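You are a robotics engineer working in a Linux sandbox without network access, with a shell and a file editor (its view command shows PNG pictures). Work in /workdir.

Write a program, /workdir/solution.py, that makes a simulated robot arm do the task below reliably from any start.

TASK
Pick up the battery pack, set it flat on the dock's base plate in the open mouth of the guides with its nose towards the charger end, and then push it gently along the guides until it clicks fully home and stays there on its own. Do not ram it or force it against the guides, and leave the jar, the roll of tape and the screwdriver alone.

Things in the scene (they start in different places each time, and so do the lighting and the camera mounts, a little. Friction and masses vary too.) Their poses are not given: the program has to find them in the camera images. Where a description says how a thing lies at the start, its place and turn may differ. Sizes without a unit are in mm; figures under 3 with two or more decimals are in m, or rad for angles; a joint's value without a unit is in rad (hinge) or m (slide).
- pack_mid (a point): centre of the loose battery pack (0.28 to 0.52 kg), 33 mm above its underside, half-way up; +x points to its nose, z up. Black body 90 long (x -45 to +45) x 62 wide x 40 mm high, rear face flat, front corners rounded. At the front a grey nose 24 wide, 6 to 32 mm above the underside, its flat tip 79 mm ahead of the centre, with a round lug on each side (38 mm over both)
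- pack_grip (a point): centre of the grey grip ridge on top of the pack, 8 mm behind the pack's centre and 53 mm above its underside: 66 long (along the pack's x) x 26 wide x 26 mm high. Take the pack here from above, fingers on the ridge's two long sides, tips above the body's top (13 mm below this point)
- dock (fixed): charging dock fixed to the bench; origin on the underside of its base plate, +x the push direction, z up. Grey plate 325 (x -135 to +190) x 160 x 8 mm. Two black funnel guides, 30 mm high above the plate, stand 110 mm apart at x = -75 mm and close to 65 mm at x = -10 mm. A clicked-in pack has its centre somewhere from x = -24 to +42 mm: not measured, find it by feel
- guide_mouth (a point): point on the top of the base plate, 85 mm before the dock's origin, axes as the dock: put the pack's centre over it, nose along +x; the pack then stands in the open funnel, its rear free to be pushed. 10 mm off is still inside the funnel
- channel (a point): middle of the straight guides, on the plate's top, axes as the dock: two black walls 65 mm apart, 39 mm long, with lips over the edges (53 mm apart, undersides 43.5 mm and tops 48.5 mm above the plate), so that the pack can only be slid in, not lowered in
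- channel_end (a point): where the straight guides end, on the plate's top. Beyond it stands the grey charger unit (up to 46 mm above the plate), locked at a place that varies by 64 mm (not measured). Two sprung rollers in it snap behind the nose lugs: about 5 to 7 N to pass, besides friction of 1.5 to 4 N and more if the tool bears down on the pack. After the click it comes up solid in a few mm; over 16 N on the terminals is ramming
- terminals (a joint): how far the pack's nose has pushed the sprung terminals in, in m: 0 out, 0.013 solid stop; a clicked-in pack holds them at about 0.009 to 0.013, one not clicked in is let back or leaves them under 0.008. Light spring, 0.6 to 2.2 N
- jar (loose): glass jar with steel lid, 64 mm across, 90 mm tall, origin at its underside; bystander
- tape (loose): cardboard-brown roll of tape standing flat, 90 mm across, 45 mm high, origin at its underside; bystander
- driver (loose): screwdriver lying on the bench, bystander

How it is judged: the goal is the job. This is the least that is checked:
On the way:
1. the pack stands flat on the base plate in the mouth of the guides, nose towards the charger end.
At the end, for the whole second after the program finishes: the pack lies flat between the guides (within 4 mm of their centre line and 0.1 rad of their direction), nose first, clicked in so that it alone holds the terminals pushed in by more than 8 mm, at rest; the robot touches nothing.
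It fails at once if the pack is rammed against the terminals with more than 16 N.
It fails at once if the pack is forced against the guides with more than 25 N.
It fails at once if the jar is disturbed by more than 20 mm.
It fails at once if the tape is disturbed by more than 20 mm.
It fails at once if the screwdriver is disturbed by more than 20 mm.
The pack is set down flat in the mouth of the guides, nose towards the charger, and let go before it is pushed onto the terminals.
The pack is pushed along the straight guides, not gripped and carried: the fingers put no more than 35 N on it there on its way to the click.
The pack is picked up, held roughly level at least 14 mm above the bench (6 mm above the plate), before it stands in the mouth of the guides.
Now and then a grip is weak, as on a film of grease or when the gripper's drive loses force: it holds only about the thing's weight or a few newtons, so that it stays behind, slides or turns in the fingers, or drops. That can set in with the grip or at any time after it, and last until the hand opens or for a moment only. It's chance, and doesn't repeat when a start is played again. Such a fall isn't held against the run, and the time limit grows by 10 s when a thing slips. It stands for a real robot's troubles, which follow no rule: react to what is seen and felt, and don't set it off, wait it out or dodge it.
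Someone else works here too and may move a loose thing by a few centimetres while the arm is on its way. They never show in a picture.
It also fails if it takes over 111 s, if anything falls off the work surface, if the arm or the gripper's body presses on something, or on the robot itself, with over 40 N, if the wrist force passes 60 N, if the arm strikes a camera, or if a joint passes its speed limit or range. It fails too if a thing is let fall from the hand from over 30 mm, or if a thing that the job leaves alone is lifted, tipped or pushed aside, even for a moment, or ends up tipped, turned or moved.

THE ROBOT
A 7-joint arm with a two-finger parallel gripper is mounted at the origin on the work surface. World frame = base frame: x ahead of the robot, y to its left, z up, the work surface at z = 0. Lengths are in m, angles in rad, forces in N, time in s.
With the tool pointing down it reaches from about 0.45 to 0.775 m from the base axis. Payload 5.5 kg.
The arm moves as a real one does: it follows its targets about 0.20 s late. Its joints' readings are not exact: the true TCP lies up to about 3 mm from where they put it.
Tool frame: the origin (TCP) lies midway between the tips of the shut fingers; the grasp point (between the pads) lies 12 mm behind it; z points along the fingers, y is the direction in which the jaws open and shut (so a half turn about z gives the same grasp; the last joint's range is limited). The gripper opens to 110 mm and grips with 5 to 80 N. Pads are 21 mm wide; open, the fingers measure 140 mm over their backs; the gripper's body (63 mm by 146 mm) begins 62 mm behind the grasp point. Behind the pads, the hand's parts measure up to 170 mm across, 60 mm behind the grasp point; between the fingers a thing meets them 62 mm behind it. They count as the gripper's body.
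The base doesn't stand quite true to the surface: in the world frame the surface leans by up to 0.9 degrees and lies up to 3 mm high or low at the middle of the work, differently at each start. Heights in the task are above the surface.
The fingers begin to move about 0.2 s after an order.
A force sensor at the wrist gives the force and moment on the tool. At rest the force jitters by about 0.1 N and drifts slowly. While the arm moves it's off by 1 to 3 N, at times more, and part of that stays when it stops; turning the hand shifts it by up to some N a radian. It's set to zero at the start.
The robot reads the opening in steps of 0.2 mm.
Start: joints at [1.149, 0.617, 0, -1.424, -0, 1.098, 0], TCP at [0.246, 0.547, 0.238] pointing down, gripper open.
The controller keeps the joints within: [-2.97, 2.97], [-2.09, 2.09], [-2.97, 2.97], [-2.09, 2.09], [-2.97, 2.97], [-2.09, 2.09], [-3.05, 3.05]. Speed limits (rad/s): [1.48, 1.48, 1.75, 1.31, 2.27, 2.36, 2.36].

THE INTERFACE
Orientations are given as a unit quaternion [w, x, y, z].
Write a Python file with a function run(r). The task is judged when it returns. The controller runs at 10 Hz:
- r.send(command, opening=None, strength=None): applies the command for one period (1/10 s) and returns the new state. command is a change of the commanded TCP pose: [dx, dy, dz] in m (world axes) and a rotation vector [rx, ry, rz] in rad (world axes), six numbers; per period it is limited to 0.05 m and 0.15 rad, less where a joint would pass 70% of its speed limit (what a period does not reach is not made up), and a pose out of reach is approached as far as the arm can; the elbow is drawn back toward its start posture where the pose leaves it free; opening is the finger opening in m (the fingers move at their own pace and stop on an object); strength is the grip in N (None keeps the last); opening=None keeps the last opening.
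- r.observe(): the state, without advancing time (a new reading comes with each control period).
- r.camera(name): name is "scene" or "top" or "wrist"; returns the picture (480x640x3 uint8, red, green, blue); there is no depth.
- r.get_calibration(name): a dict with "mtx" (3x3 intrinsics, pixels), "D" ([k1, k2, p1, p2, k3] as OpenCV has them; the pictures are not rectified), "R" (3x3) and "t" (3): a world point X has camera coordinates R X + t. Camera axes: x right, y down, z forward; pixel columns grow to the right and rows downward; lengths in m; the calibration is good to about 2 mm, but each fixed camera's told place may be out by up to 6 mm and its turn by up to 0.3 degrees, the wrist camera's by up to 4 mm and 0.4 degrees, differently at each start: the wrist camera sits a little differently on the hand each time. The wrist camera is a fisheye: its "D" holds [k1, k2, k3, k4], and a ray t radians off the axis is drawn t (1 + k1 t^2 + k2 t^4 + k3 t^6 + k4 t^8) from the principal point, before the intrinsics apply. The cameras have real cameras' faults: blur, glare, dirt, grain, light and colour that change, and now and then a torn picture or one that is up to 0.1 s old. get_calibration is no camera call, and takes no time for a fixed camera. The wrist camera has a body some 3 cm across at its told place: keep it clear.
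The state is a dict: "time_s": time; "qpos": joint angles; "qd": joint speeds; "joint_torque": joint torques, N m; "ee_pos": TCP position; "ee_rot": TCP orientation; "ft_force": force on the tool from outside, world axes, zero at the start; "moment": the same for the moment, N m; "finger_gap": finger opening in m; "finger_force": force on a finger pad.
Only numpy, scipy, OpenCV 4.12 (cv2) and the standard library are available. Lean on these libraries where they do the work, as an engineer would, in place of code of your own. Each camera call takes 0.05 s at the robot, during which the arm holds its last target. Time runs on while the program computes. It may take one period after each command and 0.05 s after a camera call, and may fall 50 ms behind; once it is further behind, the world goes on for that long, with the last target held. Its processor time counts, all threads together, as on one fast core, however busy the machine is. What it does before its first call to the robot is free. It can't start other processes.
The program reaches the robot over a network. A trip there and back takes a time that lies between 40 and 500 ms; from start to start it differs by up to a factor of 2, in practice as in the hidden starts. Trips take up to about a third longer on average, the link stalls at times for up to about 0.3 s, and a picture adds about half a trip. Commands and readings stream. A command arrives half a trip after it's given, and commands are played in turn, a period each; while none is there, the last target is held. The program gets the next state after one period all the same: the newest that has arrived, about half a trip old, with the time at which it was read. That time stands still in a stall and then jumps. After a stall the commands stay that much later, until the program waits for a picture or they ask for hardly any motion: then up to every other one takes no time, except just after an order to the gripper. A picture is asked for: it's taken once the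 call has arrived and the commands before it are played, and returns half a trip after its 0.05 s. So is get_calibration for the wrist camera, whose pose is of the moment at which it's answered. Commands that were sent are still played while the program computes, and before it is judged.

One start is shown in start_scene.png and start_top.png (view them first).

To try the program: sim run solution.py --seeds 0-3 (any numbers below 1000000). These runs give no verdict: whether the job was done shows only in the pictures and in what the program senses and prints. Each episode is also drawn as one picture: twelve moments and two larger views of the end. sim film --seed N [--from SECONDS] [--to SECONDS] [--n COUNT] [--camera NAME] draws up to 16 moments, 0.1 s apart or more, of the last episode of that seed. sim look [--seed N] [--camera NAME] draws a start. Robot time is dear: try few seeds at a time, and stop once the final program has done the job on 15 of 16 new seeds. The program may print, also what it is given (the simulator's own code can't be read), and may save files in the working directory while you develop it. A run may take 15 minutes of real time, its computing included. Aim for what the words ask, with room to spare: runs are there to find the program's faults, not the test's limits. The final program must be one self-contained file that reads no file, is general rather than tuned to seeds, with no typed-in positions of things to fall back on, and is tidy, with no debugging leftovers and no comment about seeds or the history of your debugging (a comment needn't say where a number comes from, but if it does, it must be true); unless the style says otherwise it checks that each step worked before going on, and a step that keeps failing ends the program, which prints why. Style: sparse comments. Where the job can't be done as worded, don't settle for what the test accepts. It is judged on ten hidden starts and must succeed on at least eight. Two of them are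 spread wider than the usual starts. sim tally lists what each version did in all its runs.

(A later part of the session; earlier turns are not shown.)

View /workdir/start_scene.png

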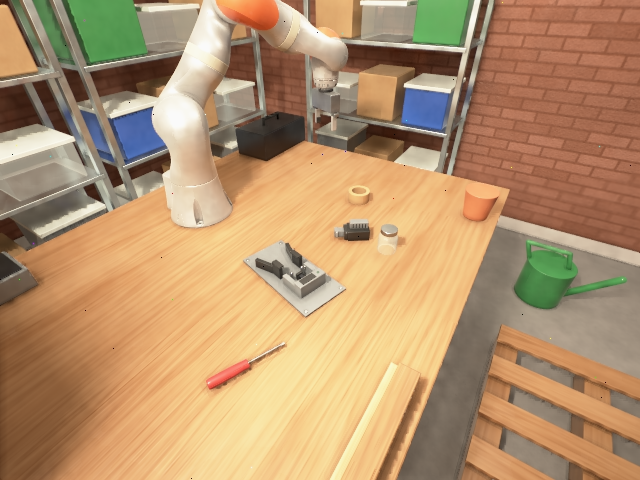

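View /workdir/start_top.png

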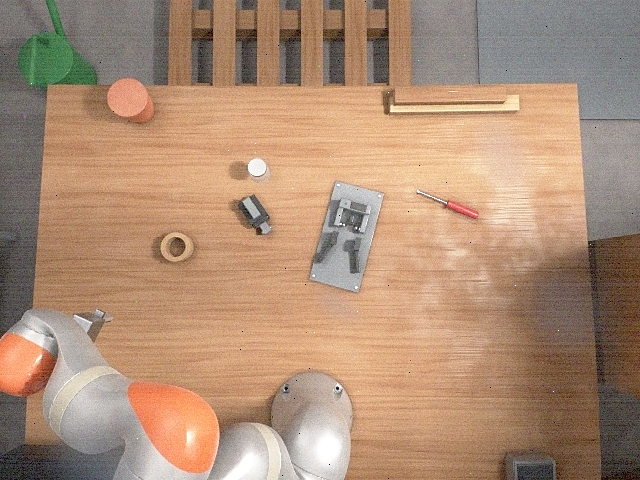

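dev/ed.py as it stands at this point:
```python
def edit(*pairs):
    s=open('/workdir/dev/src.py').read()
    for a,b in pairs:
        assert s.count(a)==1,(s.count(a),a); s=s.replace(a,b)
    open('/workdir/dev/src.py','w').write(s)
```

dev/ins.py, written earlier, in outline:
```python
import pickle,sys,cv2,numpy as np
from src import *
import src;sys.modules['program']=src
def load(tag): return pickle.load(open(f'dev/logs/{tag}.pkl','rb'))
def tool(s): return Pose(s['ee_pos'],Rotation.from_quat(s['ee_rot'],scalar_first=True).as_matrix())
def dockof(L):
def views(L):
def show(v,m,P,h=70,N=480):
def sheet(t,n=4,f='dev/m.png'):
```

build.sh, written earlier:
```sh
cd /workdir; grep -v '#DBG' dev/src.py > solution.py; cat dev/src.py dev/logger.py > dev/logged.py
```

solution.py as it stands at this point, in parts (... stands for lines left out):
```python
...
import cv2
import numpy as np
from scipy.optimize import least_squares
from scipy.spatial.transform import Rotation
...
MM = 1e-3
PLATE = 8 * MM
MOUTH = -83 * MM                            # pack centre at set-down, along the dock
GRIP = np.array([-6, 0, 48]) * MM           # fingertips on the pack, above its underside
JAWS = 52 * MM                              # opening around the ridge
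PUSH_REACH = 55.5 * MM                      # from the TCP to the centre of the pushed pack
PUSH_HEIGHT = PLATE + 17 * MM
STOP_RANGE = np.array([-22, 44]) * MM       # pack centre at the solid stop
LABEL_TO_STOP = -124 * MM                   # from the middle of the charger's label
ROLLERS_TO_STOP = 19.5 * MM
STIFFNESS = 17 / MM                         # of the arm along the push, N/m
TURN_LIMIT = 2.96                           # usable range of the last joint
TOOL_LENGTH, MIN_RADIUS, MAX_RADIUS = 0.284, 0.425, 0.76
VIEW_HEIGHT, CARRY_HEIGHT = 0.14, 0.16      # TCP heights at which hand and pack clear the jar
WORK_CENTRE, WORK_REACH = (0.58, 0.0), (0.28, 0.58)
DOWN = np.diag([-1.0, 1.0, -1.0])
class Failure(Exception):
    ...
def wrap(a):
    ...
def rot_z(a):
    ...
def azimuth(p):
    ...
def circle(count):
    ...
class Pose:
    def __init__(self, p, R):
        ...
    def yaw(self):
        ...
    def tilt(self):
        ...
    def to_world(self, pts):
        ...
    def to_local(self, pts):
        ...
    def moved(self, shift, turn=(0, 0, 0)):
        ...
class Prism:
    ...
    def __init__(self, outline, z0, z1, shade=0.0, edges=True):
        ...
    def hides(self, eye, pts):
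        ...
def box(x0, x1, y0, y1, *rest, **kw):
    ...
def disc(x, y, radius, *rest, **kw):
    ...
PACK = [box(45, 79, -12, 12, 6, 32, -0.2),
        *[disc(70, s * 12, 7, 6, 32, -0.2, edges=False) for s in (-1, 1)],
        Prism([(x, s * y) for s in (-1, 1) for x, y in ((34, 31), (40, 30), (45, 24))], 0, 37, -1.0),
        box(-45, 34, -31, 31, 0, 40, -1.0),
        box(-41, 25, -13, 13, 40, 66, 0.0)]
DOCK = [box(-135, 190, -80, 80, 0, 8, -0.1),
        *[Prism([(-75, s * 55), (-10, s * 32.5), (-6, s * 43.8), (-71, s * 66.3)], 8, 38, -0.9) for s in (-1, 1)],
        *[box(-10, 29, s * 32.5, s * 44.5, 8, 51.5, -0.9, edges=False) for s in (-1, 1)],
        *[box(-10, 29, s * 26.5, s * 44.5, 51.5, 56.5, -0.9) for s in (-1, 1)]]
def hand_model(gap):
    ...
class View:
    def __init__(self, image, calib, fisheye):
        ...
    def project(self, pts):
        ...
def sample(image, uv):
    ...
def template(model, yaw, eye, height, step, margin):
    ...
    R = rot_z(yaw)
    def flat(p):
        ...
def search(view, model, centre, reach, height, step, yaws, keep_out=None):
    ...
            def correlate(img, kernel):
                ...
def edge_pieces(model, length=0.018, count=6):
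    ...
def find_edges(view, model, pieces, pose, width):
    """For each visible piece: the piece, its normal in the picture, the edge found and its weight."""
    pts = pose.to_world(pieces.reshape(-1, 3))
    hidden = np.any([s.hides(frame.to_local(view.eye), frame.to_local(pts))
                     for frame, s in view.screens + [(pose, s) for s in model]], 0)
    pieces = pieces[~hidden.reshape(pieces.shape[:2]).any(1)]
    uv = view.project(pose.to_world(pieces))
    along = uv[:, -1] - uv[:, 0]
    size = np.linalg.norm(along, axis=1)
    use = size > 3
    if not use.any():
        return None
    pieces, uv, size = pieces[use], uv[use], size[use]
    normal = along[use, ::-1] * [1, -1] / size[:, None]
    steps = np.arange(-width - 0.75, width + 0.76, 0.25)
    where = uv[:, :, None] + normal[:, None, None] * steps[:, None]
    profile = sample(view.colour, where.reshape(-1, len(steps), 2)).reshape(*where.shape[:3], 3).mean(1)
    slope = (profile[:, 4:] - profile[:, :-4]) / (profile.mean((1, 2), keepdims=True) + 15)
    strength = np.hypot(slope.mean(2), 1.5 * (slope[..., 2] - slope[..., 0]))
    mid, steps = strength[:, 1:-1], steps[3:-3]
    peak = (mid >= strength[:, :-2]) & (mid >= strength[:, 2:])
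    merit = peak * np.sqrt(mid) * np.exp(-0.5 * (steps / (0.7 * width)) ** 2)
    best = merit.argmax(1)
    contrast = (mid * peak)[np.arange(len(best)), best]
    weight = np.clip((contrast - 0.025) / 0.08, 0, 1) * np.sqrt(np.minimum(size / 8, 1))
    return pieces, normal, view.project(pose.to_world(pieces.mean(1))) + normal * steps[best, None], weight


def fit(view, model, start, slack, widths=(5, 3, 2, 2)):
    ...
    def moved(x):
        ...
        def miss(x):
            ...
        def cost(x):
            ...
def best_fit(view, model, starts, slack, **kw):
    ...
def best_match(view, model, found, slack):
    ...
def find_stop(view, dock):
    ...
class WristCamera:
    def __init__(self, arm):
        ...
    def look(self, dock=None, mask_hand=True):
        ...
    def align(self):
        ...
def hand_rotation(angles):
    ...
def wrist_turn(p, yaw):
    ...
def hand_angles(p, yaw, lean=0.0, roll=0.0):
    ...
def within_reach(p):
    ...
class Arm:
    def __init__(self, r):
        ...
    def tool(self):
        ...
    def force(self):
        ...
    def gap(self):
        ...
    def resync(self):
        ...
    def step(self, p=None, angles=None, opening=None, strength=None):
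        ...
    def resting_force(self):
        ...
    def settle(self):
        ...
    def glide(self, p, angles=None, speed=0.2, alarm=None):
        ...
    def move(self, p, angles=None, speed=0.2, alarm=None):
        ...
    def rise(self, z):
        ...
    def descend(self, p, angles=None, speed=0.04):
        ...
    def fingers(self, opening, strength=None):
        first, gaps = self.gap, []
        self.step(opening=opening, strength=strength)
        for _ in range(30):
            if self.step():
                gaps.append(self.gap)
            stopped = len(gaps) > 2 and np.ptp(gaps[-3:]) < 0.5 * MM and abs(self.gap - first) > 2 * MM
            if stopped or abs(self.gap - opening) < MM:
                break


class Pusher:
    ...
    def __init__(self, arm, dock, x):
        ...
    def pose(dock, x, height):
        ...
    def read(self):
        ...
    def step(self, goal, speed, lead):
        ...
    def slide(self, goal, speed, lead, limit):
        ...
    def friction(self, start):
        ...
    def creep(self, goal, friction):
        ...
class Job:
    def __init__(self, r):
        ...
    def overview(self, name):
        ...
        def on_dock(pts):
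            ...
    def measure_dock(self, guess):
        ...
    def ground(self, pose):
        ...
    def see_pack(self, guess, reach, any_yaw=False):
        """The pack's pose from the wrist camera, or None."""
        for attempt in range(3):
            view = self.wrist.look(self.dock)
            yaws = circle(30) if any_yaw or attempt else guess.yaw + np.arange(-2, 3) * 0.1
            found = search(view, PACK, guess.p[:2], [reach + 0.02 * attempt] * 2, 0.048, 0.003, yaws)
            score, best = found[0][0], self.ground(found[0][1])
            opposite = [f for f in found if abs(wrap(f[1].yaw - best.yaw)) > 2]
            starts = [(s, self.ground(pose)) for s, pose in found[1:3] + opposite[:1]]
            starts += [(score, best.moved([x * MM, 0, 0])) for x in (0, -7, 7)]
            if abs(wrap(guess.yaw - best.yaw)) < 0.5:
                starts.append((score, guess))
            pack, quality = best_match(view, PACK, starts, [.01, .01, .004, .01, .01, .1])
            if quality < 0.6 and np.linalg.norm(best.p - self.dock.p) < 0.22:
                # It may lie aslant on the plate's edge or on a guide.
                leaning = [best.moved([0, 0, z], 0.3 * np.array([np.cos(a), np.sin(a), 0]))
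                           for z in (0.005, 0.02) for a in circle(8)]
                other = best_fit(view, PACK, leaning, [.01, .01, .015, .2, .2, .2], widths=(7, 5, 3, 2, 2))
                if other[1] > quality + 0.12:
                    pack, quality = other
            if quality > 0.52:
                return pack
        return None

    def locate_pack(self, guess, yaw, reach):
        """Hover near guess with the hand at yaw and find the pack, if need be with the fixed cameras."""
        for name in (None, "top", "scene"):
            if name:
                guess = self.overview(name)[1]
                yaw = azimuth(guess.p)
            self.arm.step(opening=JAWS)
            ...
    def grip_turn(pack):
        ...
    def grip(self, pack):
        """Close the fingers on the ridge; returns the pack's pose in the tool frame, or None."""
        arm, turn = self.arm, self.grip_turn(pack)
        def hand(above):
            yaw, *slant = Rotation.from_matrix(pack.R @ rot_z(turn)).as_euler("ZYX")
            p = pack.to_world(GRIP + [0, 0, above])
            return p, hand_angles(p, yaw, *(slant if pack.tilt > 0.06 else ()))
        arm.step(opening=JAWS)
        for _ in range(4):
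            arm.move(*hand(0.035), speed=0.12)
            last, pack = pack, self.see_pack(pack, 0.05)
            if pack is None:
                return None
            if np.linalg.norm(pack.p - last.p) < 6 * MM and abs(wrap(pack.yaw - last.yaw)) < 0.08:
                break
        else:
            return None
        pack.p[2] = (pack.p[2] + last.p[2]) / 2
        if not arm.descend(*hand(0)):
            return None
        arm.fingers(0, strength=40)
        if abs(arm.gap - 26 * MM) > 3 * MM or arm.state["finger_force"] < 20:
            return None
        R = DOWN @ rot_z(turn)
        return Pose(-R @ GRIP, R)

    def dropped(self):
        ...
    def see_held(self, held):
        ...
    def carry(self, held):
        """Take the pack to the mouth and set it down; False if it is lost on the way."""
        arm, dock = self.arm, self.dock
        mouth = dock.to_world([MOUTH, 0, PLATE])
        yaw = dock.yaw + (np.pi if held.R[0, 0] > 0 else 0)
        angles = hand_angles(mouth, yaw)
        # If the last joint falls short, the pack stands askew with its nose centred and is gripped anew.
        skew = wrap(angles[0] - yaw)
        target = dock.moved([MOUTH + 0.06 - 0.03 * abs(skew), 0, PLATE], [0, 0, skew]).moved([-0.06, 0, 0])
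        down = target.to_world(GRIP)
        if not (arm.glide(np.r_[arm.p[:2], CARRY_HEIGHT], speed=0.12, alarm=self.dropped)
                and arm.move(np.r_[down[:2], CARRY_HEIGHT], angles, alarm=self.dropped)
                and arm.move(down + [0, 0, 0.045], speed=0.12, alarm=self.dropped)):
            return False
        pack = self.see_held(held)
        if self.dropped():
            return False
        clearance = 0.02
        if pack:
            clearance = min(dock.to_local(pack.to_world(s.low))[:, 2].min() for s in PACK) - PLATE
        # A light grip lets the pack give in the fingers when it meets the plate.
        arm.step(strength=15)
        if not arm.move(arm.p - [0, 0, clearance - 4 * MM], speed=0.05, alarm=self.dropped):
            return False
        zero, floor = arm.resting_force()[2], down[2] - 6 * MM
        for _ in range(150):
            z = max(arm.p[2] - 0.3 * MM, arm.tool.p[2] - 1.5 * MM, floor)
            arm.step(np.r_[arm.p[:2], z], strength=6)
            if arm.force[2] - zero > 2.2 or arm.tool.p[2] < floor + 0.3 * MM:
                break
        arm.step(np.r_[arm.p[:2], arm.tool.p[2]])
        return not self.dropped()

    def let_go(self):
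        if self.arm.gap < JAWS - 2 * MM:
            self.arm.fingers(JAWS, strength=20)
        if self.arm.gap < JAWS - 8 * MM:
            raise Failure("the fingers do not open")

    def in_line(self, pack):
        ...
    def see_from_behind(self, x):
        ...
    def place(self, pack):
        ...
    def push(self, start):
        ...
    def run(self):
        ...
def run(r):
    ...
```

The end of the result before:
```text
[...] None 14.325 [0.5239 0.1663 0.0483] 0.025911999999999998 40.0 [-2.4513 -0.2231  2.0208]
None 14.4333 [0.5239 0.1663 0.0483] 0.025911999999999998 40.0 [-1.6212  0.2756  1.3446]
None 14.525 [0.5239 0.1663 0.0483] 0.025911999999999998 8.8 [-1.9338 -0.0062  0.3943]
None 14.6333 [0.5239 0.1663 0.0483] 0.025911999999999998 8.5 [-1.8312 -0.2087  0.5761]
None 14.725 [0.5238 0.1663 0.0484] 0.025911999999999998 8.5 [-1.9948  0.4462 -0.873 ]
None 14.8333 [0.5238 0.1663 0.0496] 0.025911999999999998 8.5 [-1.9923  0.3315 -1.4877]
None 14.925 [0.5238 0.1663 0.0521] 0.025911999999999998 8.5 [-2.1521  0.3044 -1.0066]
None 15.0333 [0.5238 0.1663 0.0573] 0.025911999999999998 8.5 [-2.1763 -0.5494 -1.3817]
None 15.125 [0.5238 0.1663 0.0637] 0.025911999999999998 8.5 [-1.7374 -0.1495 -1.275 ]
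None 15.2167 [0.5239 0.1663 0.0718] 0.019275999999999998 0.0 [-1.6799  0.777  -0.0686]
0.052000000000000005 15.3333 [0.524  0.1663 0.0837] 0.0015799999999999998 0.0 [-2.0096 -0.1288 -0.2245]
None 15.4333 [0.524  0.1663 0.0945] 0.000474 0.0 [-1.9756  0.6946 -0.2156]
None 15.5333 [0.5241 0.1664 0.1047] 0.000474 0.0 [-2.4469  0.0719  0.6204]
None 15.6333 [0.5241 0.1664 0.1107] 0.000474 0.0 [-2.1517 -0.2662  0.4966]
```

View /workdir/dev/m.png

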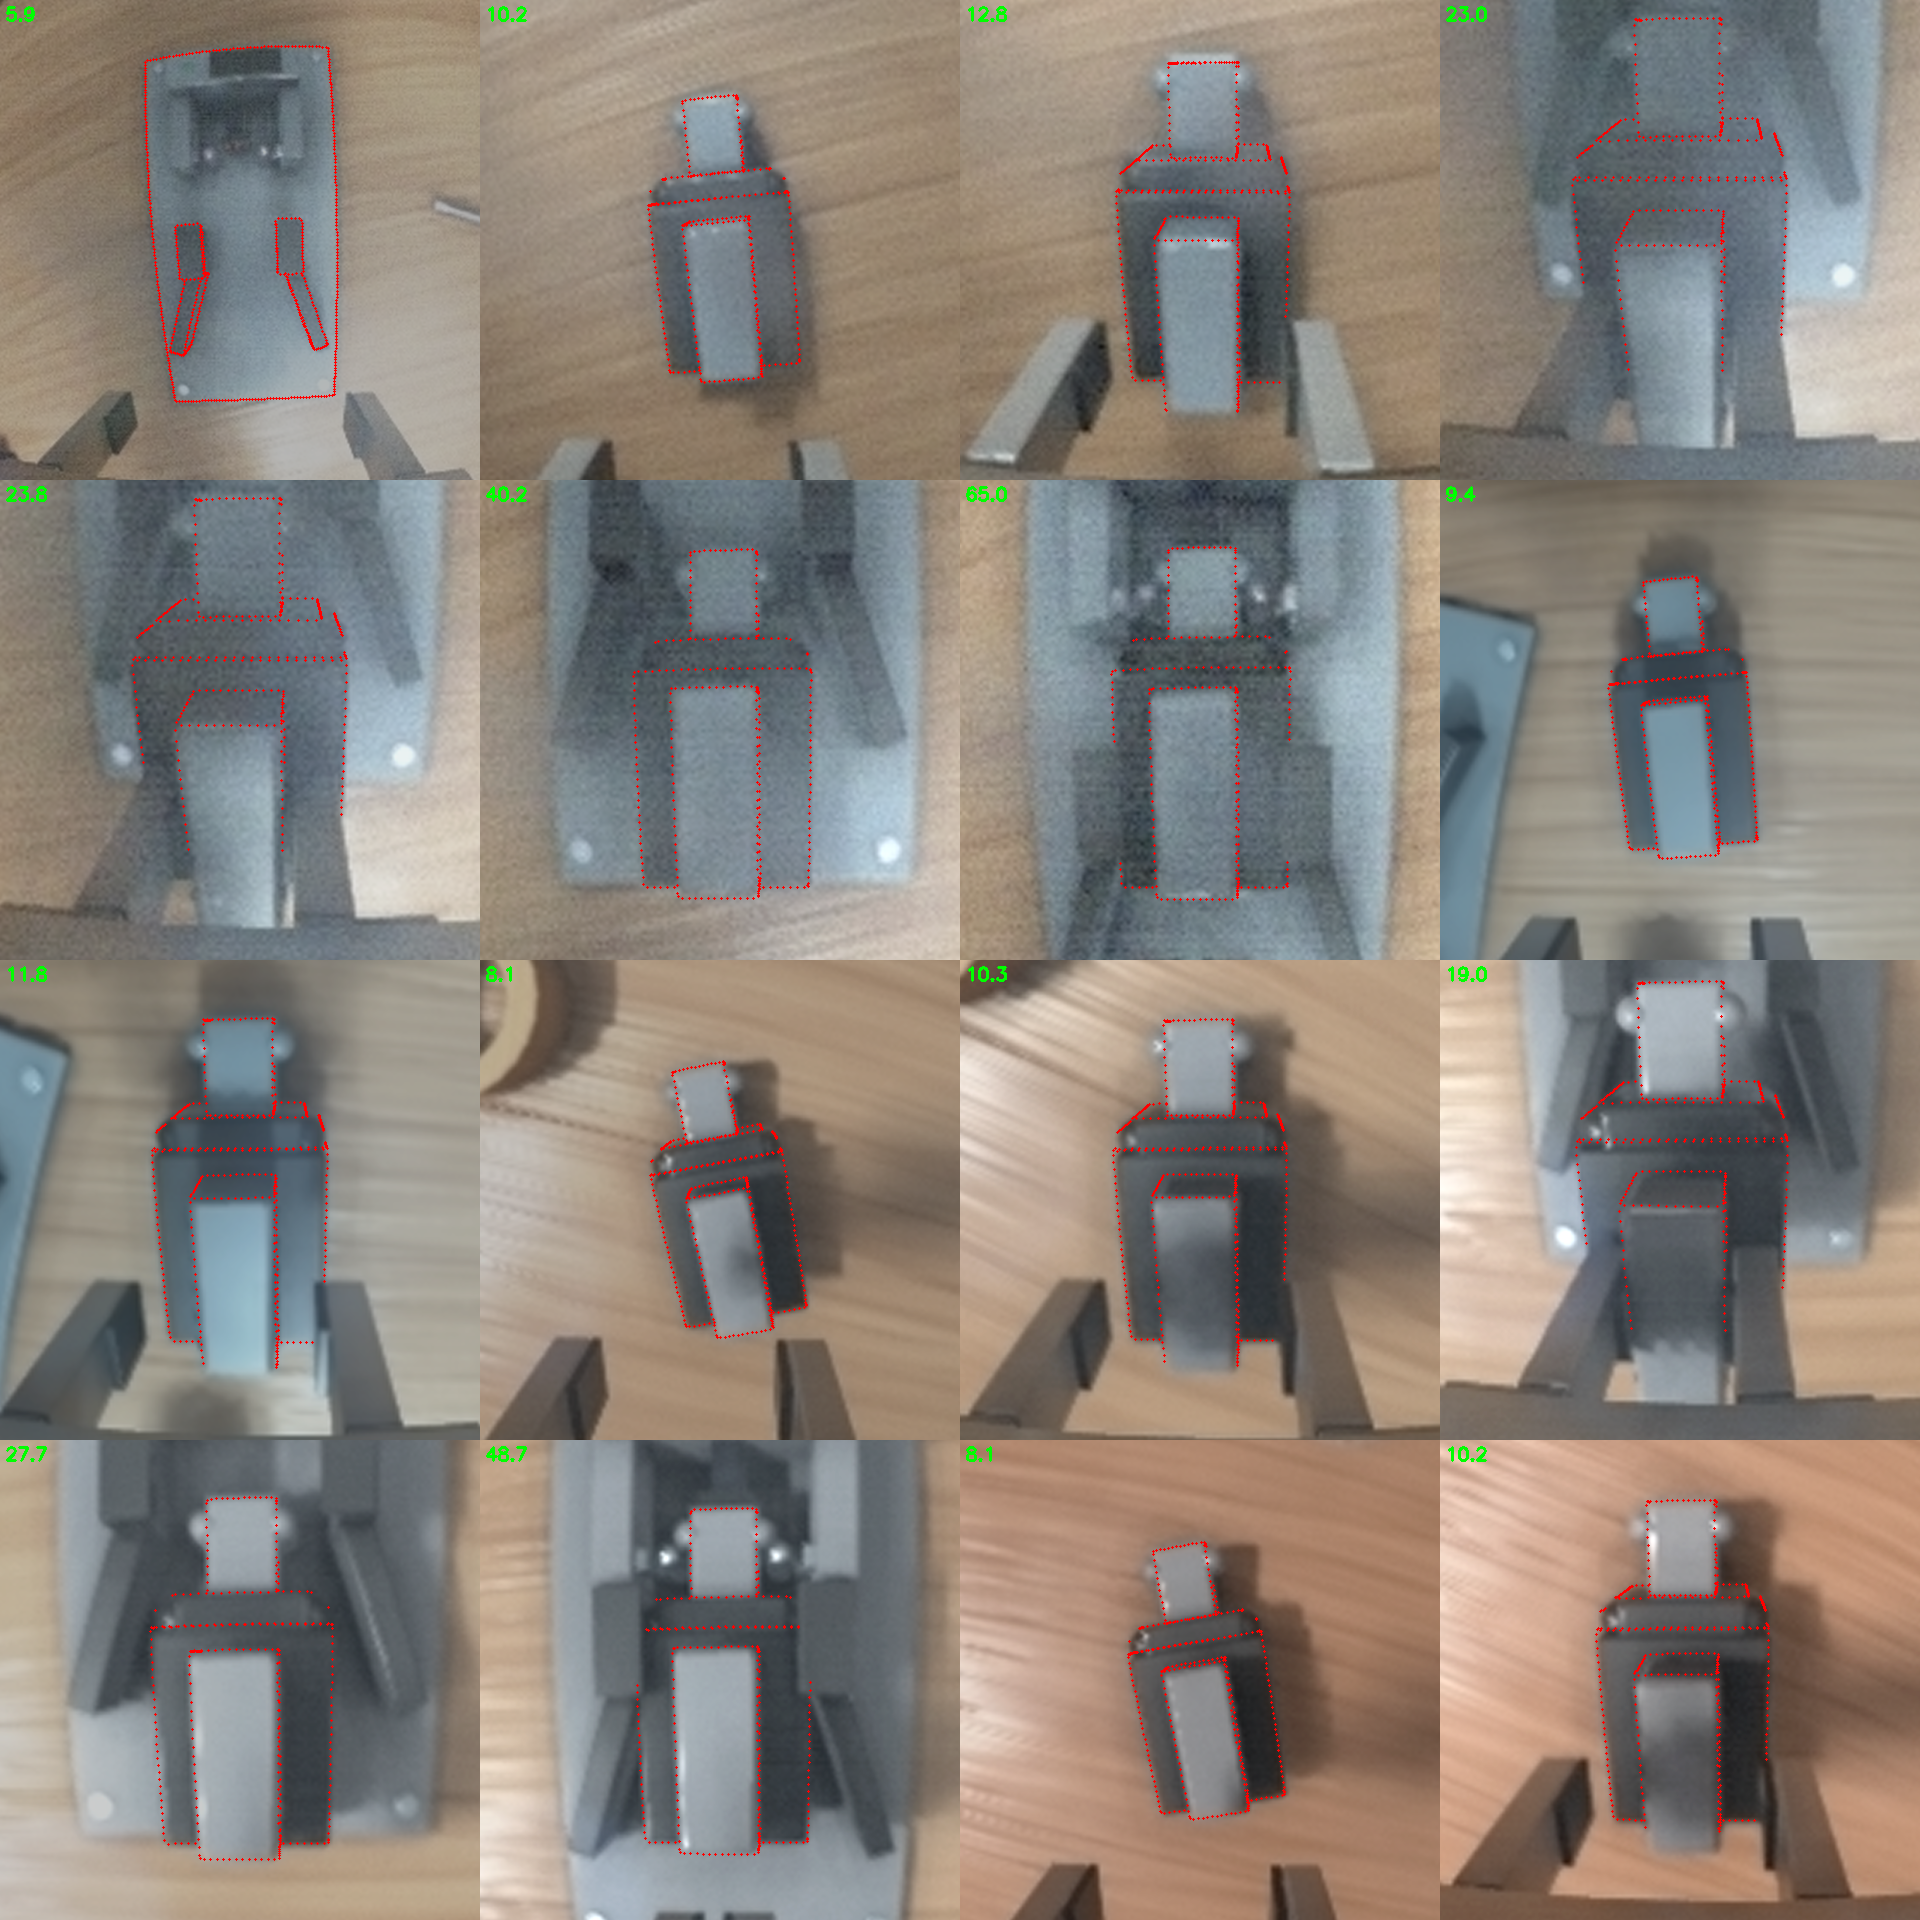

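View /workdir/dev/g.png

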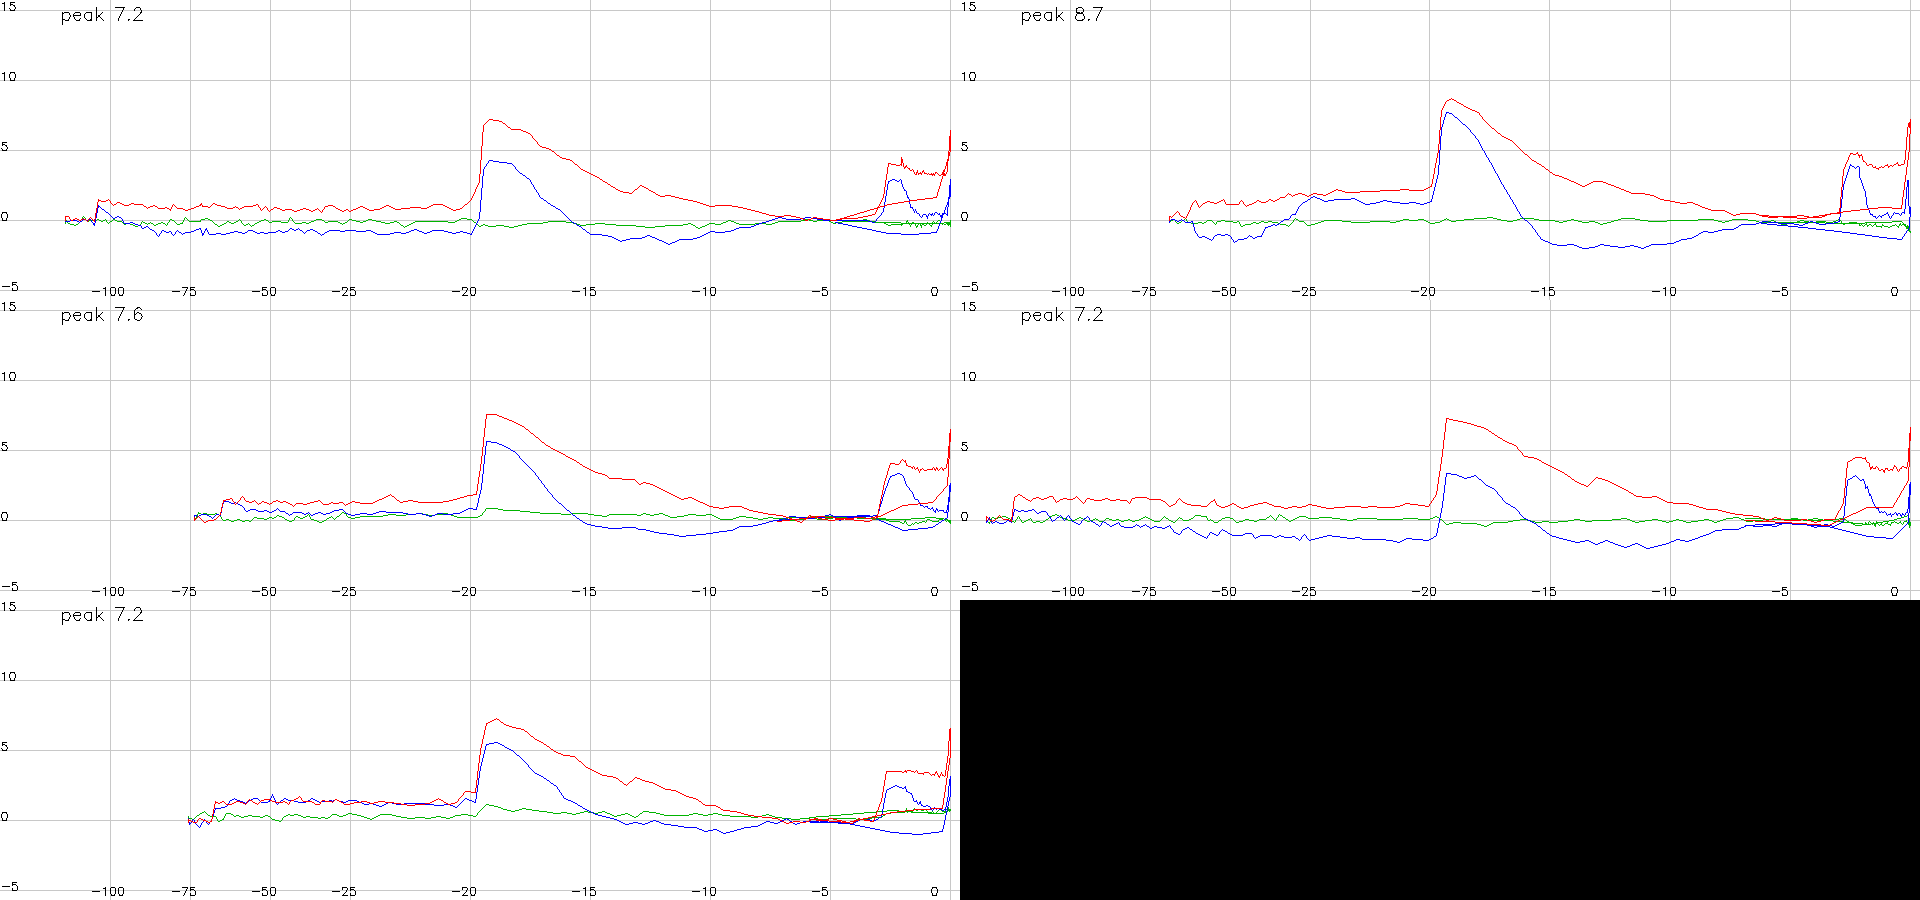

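```bash
cd /workdir/dev; python3 - <<'E'
from ed import edit
s=open('src.py').read()
a=s.index('        pack = self.see_held(held)');b=s.index('    def let_go')
edit((s[a:b],'''        pack = self.see_held(held)
        if self.dropped():
            return False
        if pack:
            clearance = min(dock.to_local(pack.to_world(s.low))[:, 2].min() for s in PACK) - PLATE
            lower = np.clip(clearance - 3 * MM, 0, 19 * MM)
            if not arm.move(arm.p - [0, 0, lower], speed=0.05, alarm=self.dropped):
                return False
        print("lower", arm.p - down)  #DBG
        self.touch_down(down[2] - 7.5 * MM)
        print("down", arm.tool.p - down, arm.state["qpos"])  #DBG
        return not self.dropped()

    def touch_down(self, floor):
        """Lower until the pack's weight is taken; a light grip lets it give in the fingers."""
        arm = self.arm
        zero = arm.resting_force()[2]
        for _ in range(150):
            z = max(arm.p[2] - 0.3 * MM, arm.tool.p[2] - 1.5 * MM, floor)
            arm.step(np.r_[arm.p[:2], z], strength=6)
            if arm.force[2] - zero > 2.2 or arm.tool.p[2] < floor + 0.3 * MM or self.dropped():
                break
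        arm.step(np.r_[arm.p[:2], arm.tool.p[2]])

'''),
('down + [0, 0, 0.045]','down + [0, 0, 0.022]'),
('''        arm.fingers(0, strength=40)
''','''        zero, z = arm.resting_force()[2], arm.p[2]
        arm.fingers(0, strength=40)
'''),
('''            return None
        R = DOWN @ rot_z(turn)''','''            return None
        arm.move(arm.p + [0, 0, 0.01], speed=0.03)
        weight = zero - arm.resting_force()[2]
        print("weight", weight, arm.state["finger_force"])  #DBG
        if weight < 1.5:
            return None
        if arm.state["finger_force"] < 20:
            self.touch_down(z - MM)
            return None
        R = DOWN @ rot_z(turn)'''),
('''"""Close the fingers on the ridge; returns''','''"""Take the pack by its ridge and feel its weight; returns'''),
('''            stopped = len(gaps) > 2 and np.ptp(gaps[-3:]) < 0.5 * MM and abs(self.gap - first) > 2 * MM
''','''            under_way = (self.gap - first) * np.sign(opening - first) > 2 * MM
            stopped = under_way and len(gaps) > 2 and np.ptp(gaps[-3:]) < 0.5 * MM
'''),
('if other[1] > quality + 0.12:','if other[1] > max(quality + 0.15, 0.62):'),
('''            if quality > 0.52:
                return pack''','''            as_expected = np.linalg.norm(pack.p - guess.p) < 7 * MM and abs(wrap(pack.yaw - guess.yaw)) < 0.08
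            if quality > (0.4 if attempt and as_expected else 0.52):
                return pack'''),
)
E
sh build.sh; cat > t8.py <<'E'
from ins import *
import glob
for f in sorted(glob.glob('dev/logs/80*.pkl')):
    L=load(f[9:-4]);V=views(L);d=dockof(L)
    pk=[a for n,a in L['prints'] if str(a[0]) in('pack','held')];o=[]
    for v,a in zip(V[2:],pk):
        if a[0]=='held' or np.linalg.norm(a[1]-d.p)>.22: continue
        P=Pose(a[1],rot_z(a[2]));q=fit(v,PACK,P,[.01,.01,.004,.01,.01,.1])[1]
        Q,q2=best_fit(v,PACK,[P.moved([0,0,z],.3*np.array([np.cos(a),np.sin(a),0])) for z in(.005,.02) for a in circle(8)],[.01,.01,.015,.2,.2,.2],widths=(7,5,3,2,2))
        o.append('%.2f/%.2f t%.2f'%(q,q2,Q.tilt))
    print(f,o)
E
cd ..; python3 dev/t8.py
cat > dev/inject.py <<'E'

_run2 = run
def run(r):
    st = dict(n=None, done=False, t=0)
    class W:
        def __getattr__(s, k): return getattr(r, k)
        def send(s, c, opening=None, strength=None):
            o = r.observe()
            if st['n'] is None and o['finger_force'] > 30 and o['ee_pos'][2] > .15: st['n'] = 0
            if st['n'] is not None and not st['done']:
                st['n'] += 1
                d = np.linalg.norm(o['ee_pos'][:2] - JOB.dock.to_world([MOUTH, 0, 0])[:2])
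                if st['t'] == 0 and d < DIST: opening = .034; st['t'] = 1; _b.print('INJECT', o['time_s'], d)
                elif st['t']:
                    st['t'] += 1
                    if st['t'] == 4: opening = 0; st['done'] = True
            return r.send(c, opening, strength)
    _run2(W())
_init = Job.__init__
def _i(self, r):
    global JOB; JOB = self; _init(self, r)
Job.__init__ = _i
E
for p in "7 0.4" "10 0.25" "11 0.14"; do set -- $p; (cat dev/logged.py dev/inject.py; echo "DIST=$2") > dev/inj.py; sim run dev/inj.py --seeds $1; done
```

```text
dev/logs/80702.pkl ['0.83/0.51 t0.20', '0.87/0.53 t0.20']
dev/logs/80706.pkl ['0.75/0.74 t0.06', '0.78/0.51 t0.53']
dev/logs/80707.pkl ['0.65/0.70 t0.04', '0.67/0.61 t0.52']
dev/logs/80710.pkl ['0.79/0.79 t0.02', '0.96/0.57 t0.32']
dev/logs/80713.pkl ['0.57/0.46 t0.10', '0.76/0.56 t0.33']
dev/logs/80715.pkl ['0.81/0.81 t0.02', '0.88/0.56 t0.48']
dev/logs/80723.pkl ['0.63/0.72 t0.07', '0.64/0.49 t0.35']
seed 7: ran (67.59 s, 3.19 s of it while the program computed)
  peaks (forces smoothed over 0.04 s; joint_speed as a share of its limit): {'wrist_N': 10.49, 'joint_speed': 0.44}
  printed:
    4.7 hand [ 0.0018  0.0008 -0.0027] 0.9405399431259602
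    5.4 dock [ 0.5565 -0.0282 -0.0026] [ 0.0133 -0.0019 -0.3082] 0.7131642439623544 0.62747335 0.44508293 [ 0.559 -0.035  0.   ]
    5.4 label 0.8008733
    10.1 pack [ 0.5177  0.1644 -0.001 ] -3.068 0.005 0.6666666666666666 0.71626836 [0.52  0.165 0.   ]
    12.4 pack [0.5177 0.1653 0.0013] -3.062 0.012 0.7679476477883044 0.5844594 [ 0.5177  0.1644 -0.001 ]
    15.2 grip 0.025911999999999998 39.94832754135132 [ 0.2382  0.8165  0.0954 -1.6704 -0.1134  0.66   -2.8282]
    16.7 weight 3.9090459878223864 39.93700683116913
    INJECT 18.1833 0.1755228329449974
    19.0 the pack slipped from the fingers: looking for it
    21.5 pack [ 0.5584  0.1684 -0.0005] 2.729 0.004 0.7518094115561123 0.64357305 [ 0.5199  0.1395 -0.0026]
    23.9 pack [ 0.5584  0.1678 -0.0013] 2.72 0.004 0.6415330278717848 0.66169393 [ 0.5584  0.1684 -0.0005]
    26.8 grip 0.025911999999999998 39.9305534362793 [ 0.275   0.8738  0.0149 -1.5411 -0.0171  0.7266 -2.423 ]
    28.4 weight 3.9947340106297893 39.90001380443573
    35.6 held [ 0.0016  0.0009 -0.0007] 0.03808196878956003 0.5572782125753528
    36.7 lower [-0.      0.      0.0059]
    39.7 down [-0.0001 -0.     -0.0007] [ 0.0755  0.7011 -0.0997 -1.9159  0.1271  0.531   0.1977]
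    42.7 pack [ 0.4782 -0.0023  0.0041] -0.305 0.014 0.6526300069150406 0.34044665 [ 0.4774 -0.0031  0.0052]
    45.8 push -0.08250094636017954 0.032000000000000084 [ 0.056   0.7171 -0.0292 -2.0429  0.0741  0.4125  0.2735] [-0.3082  0.0314  0.    ]
    54.8 rollers 0.010869518733673436 1.9786656230505093
    63.6 end 0.030746287683787347 7.054027441003314 0.0006824717965874146 0.0005755797403057194 True
    66.2 pack [ 0.5845 -0.0367  0.0051] -0.31 0.019 0.7071067811865476 0.26743156 [ 0.5858 -0.0376  0.0054]
    66.2 the pack is clicked in at x = 29.3 mm
    log 75011
seed 7 drawn, picture: /workdir/pics/film_11_7.png
1 run
seed 10: ran (65.04 s, 3.57 s of it while the program computed)
  peaks (forces smoothed over 0.04 s; joint_speed as a share of its limit): {'wrist_N': 8.95, 'joint_speed': 0.4}
  printed:
    5.7 hand [ 0.0039  0.0024 -0.0007] 0.9607689228305228
    6.3 dock [ 0.5911 -0.2555 -0.0025] [ 0.0043  0.0088 -0.3546] 0.848349556313298 0.5701438 0.45426965 [ 0.587 -0.252  0.   ]
    6.3 label 0.9070672
    10.0 pack [ 0.4648  0.353  -0.0004] 1.597 0.004 0.8075728530872482 0.7270318 [0.46 0.36 0.  ]
    12.2 pack [0.4652 0.3528 0.0001] 1.598 0.005 0.6732027706741482 0.67167413 [ 0.4648  0.353  -0.0004]
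    15.3 grip 0.025911999999999998 39.99306499958038 [ 0.6121  0.8612  0.0406 -1.5675 -0.0471  0.7138 -0.9243]
    16.9 weight 3.8345395279045937 39.98877704143524
    INJECT 20.5917 0.23828065677879037
    21.5 the pack slipped from the fingers: looking for it
    24.3 pack [ 0.5636 -0.1168 -0.0061] -0.276 0.004 0.8500474370064828 0.58327353 [ 0.5302 -0.1697  0.0066]
    26.6 pack [ 0.5629 -0.1185 -0.0032] -0.276 0.008 0.751248226425348 0.5860574 [ 0.5636 -0.1168 -0.0061]
    29.4 grip 0.025911999999999998 39.98882710933685 [-0.194   0.8518 -0.0189 -1.6052  0.0225  0.6848  0.0521]
    30.9 weight 3.444867970291331 39.98811900615692
    36.5 held [0.0004 0.0004 0.0021] 0.002035521877352306 0.5683144960843663
    37.6 lower [0.    0.    0.003]
    39.7 down [ 0.    -0.    -0.001] [-0.4139  0.813  -0.0041 -1.6518  0.0048  0.6768 -0.0659]
    42.6 pack [ 0.5147 -0.2266  0.0058] -0.353 0.008 0.8336995532294263 0.33037752 [ 0.5133 -0.2267  0.0063]
    45.6 push -0.08171226624357363 0.006000000000000061 [-0.4278  0.7776  0.0025 -1.8707  0.0043  0.4434 -0.0752] [-0.3546 -0.05    0.    ]
    53.2 rollers -0.01430319983870628 1.2247890735647808
    61.0 end 0.005388951080168632 6.439349974961116 0.0006162103140379379 0.00032866381641922013 True
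    63.7 pack [ 0.5948 -0.2565  0.0044] -0.359 0.008 0.7264831572567789 0.27094468 [ 0.5962 -0.2574  0.0055]
    63.7 the pack is clicked in at x = 3.8 mm
    log 72207
seed 10 drawn, picture: /workdir/pics/film_12_10.png
1 run
seed 11: ran (68.57 s, 3.33 s of it while the program computed)
  peaks (forces smoothed over 0.04 s; joint_speed as a share of its limit): {'wrist_N': 12.85, 'joint_speed': 0.52}
  printed:
    5.6 hand [ 0.0047 -0.0014 -0.0003] 0.9405399431259602
    6.1 dock [ 0.6487 -0.2036 -0.0017] [-0.0033  0.0011 -0.4313] 0.6628679652796169 0.57401264 0.4766593 [ 0.643 -0.203  0.   ]
    6.1 label 0.93907297
    9.7 pack [ 0.5364  0.1592 -0.0041] -2.181 0.004 0.7791937224739796 0.74880743 [0.535 0.16  0.   ]
    11.9 pack [ 0.5378  0.1606 -0.006 ] -2.182 0.008 0.6523766075628694 0.7135282 [ 0.5364  0.1592 -0.0041]
    15.0 grip 0.025754 39.97482419013977 [ 0.3364  0.8483 -0.0555 -1.616   0.0663  0.6791  2.4297]
    16.6 weight 3.3551526317901503 39.95786011219025
    INJECT 19.7417 0.12838370269115806
    20.8 the pack slipped from the fingers: looking for it
    23.8 pack [ 0.5829 -0.1518  0.0035] -1.026 0.007 0.8695652173913043 0.4374976 [ 0.5677 -0.1663  0.0064]
    26.3 pack [ 0.5834 -0.1514  0.0032] -1.028 0.012 0.8040844011283461 0.39567035 [ 0.5829 -0.1518  0.0035]
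    29.2 grip 0.025911999999999998 39.953336119651794 [-0.234   0.883  -0.0186 -1.5057  0.021   0.753   0.7665]
    30.7 weight 3.596827657523087 39.95098829269409
    35.9 held [ 0.0017  0.0007 -0.0015] 0.046141247184558885 0.7266018927576546
    37.0 lower [0.     0.     0.0068]
    41.2 down [-0.      0.0001 -0.0031] [-0.2896  0.873   0.0073 -1.5275 -0.0082  0.7412  0.1524]
    44.4 pack [ 0.5732 -0.1686  0.0039] -0.432 0.004 0.9529531248281093 0.37314796 [ 0.5734 -0.1689  0.0064]
    47.3 push -0.0833154324280768 0.03900000000000009 [-0.26    0.8224 -0.0059 -1.7607 -0.0082  0.5092  0.1745] [-0.4313 -0.05    0.    ]
    57.2 rollers 0.018208060801511605 1.771528314128246
    64.6 end 0.03784668094723346 6.780328873428192 0.000645645011712305 0.0009435578373680337 True
    67.1 pack [ 0.6811 -0.2182  0.0048] -0.431 0.006 0.9393364366277243 0.26995498 [ 0.6831 -0.2194  0.0062]
    67.1 the pack is clicked in at x = 35.5 mm
    log 47156
seed 11 drawn, picture: /workdir/pics/film_13_11.png
1 run
```

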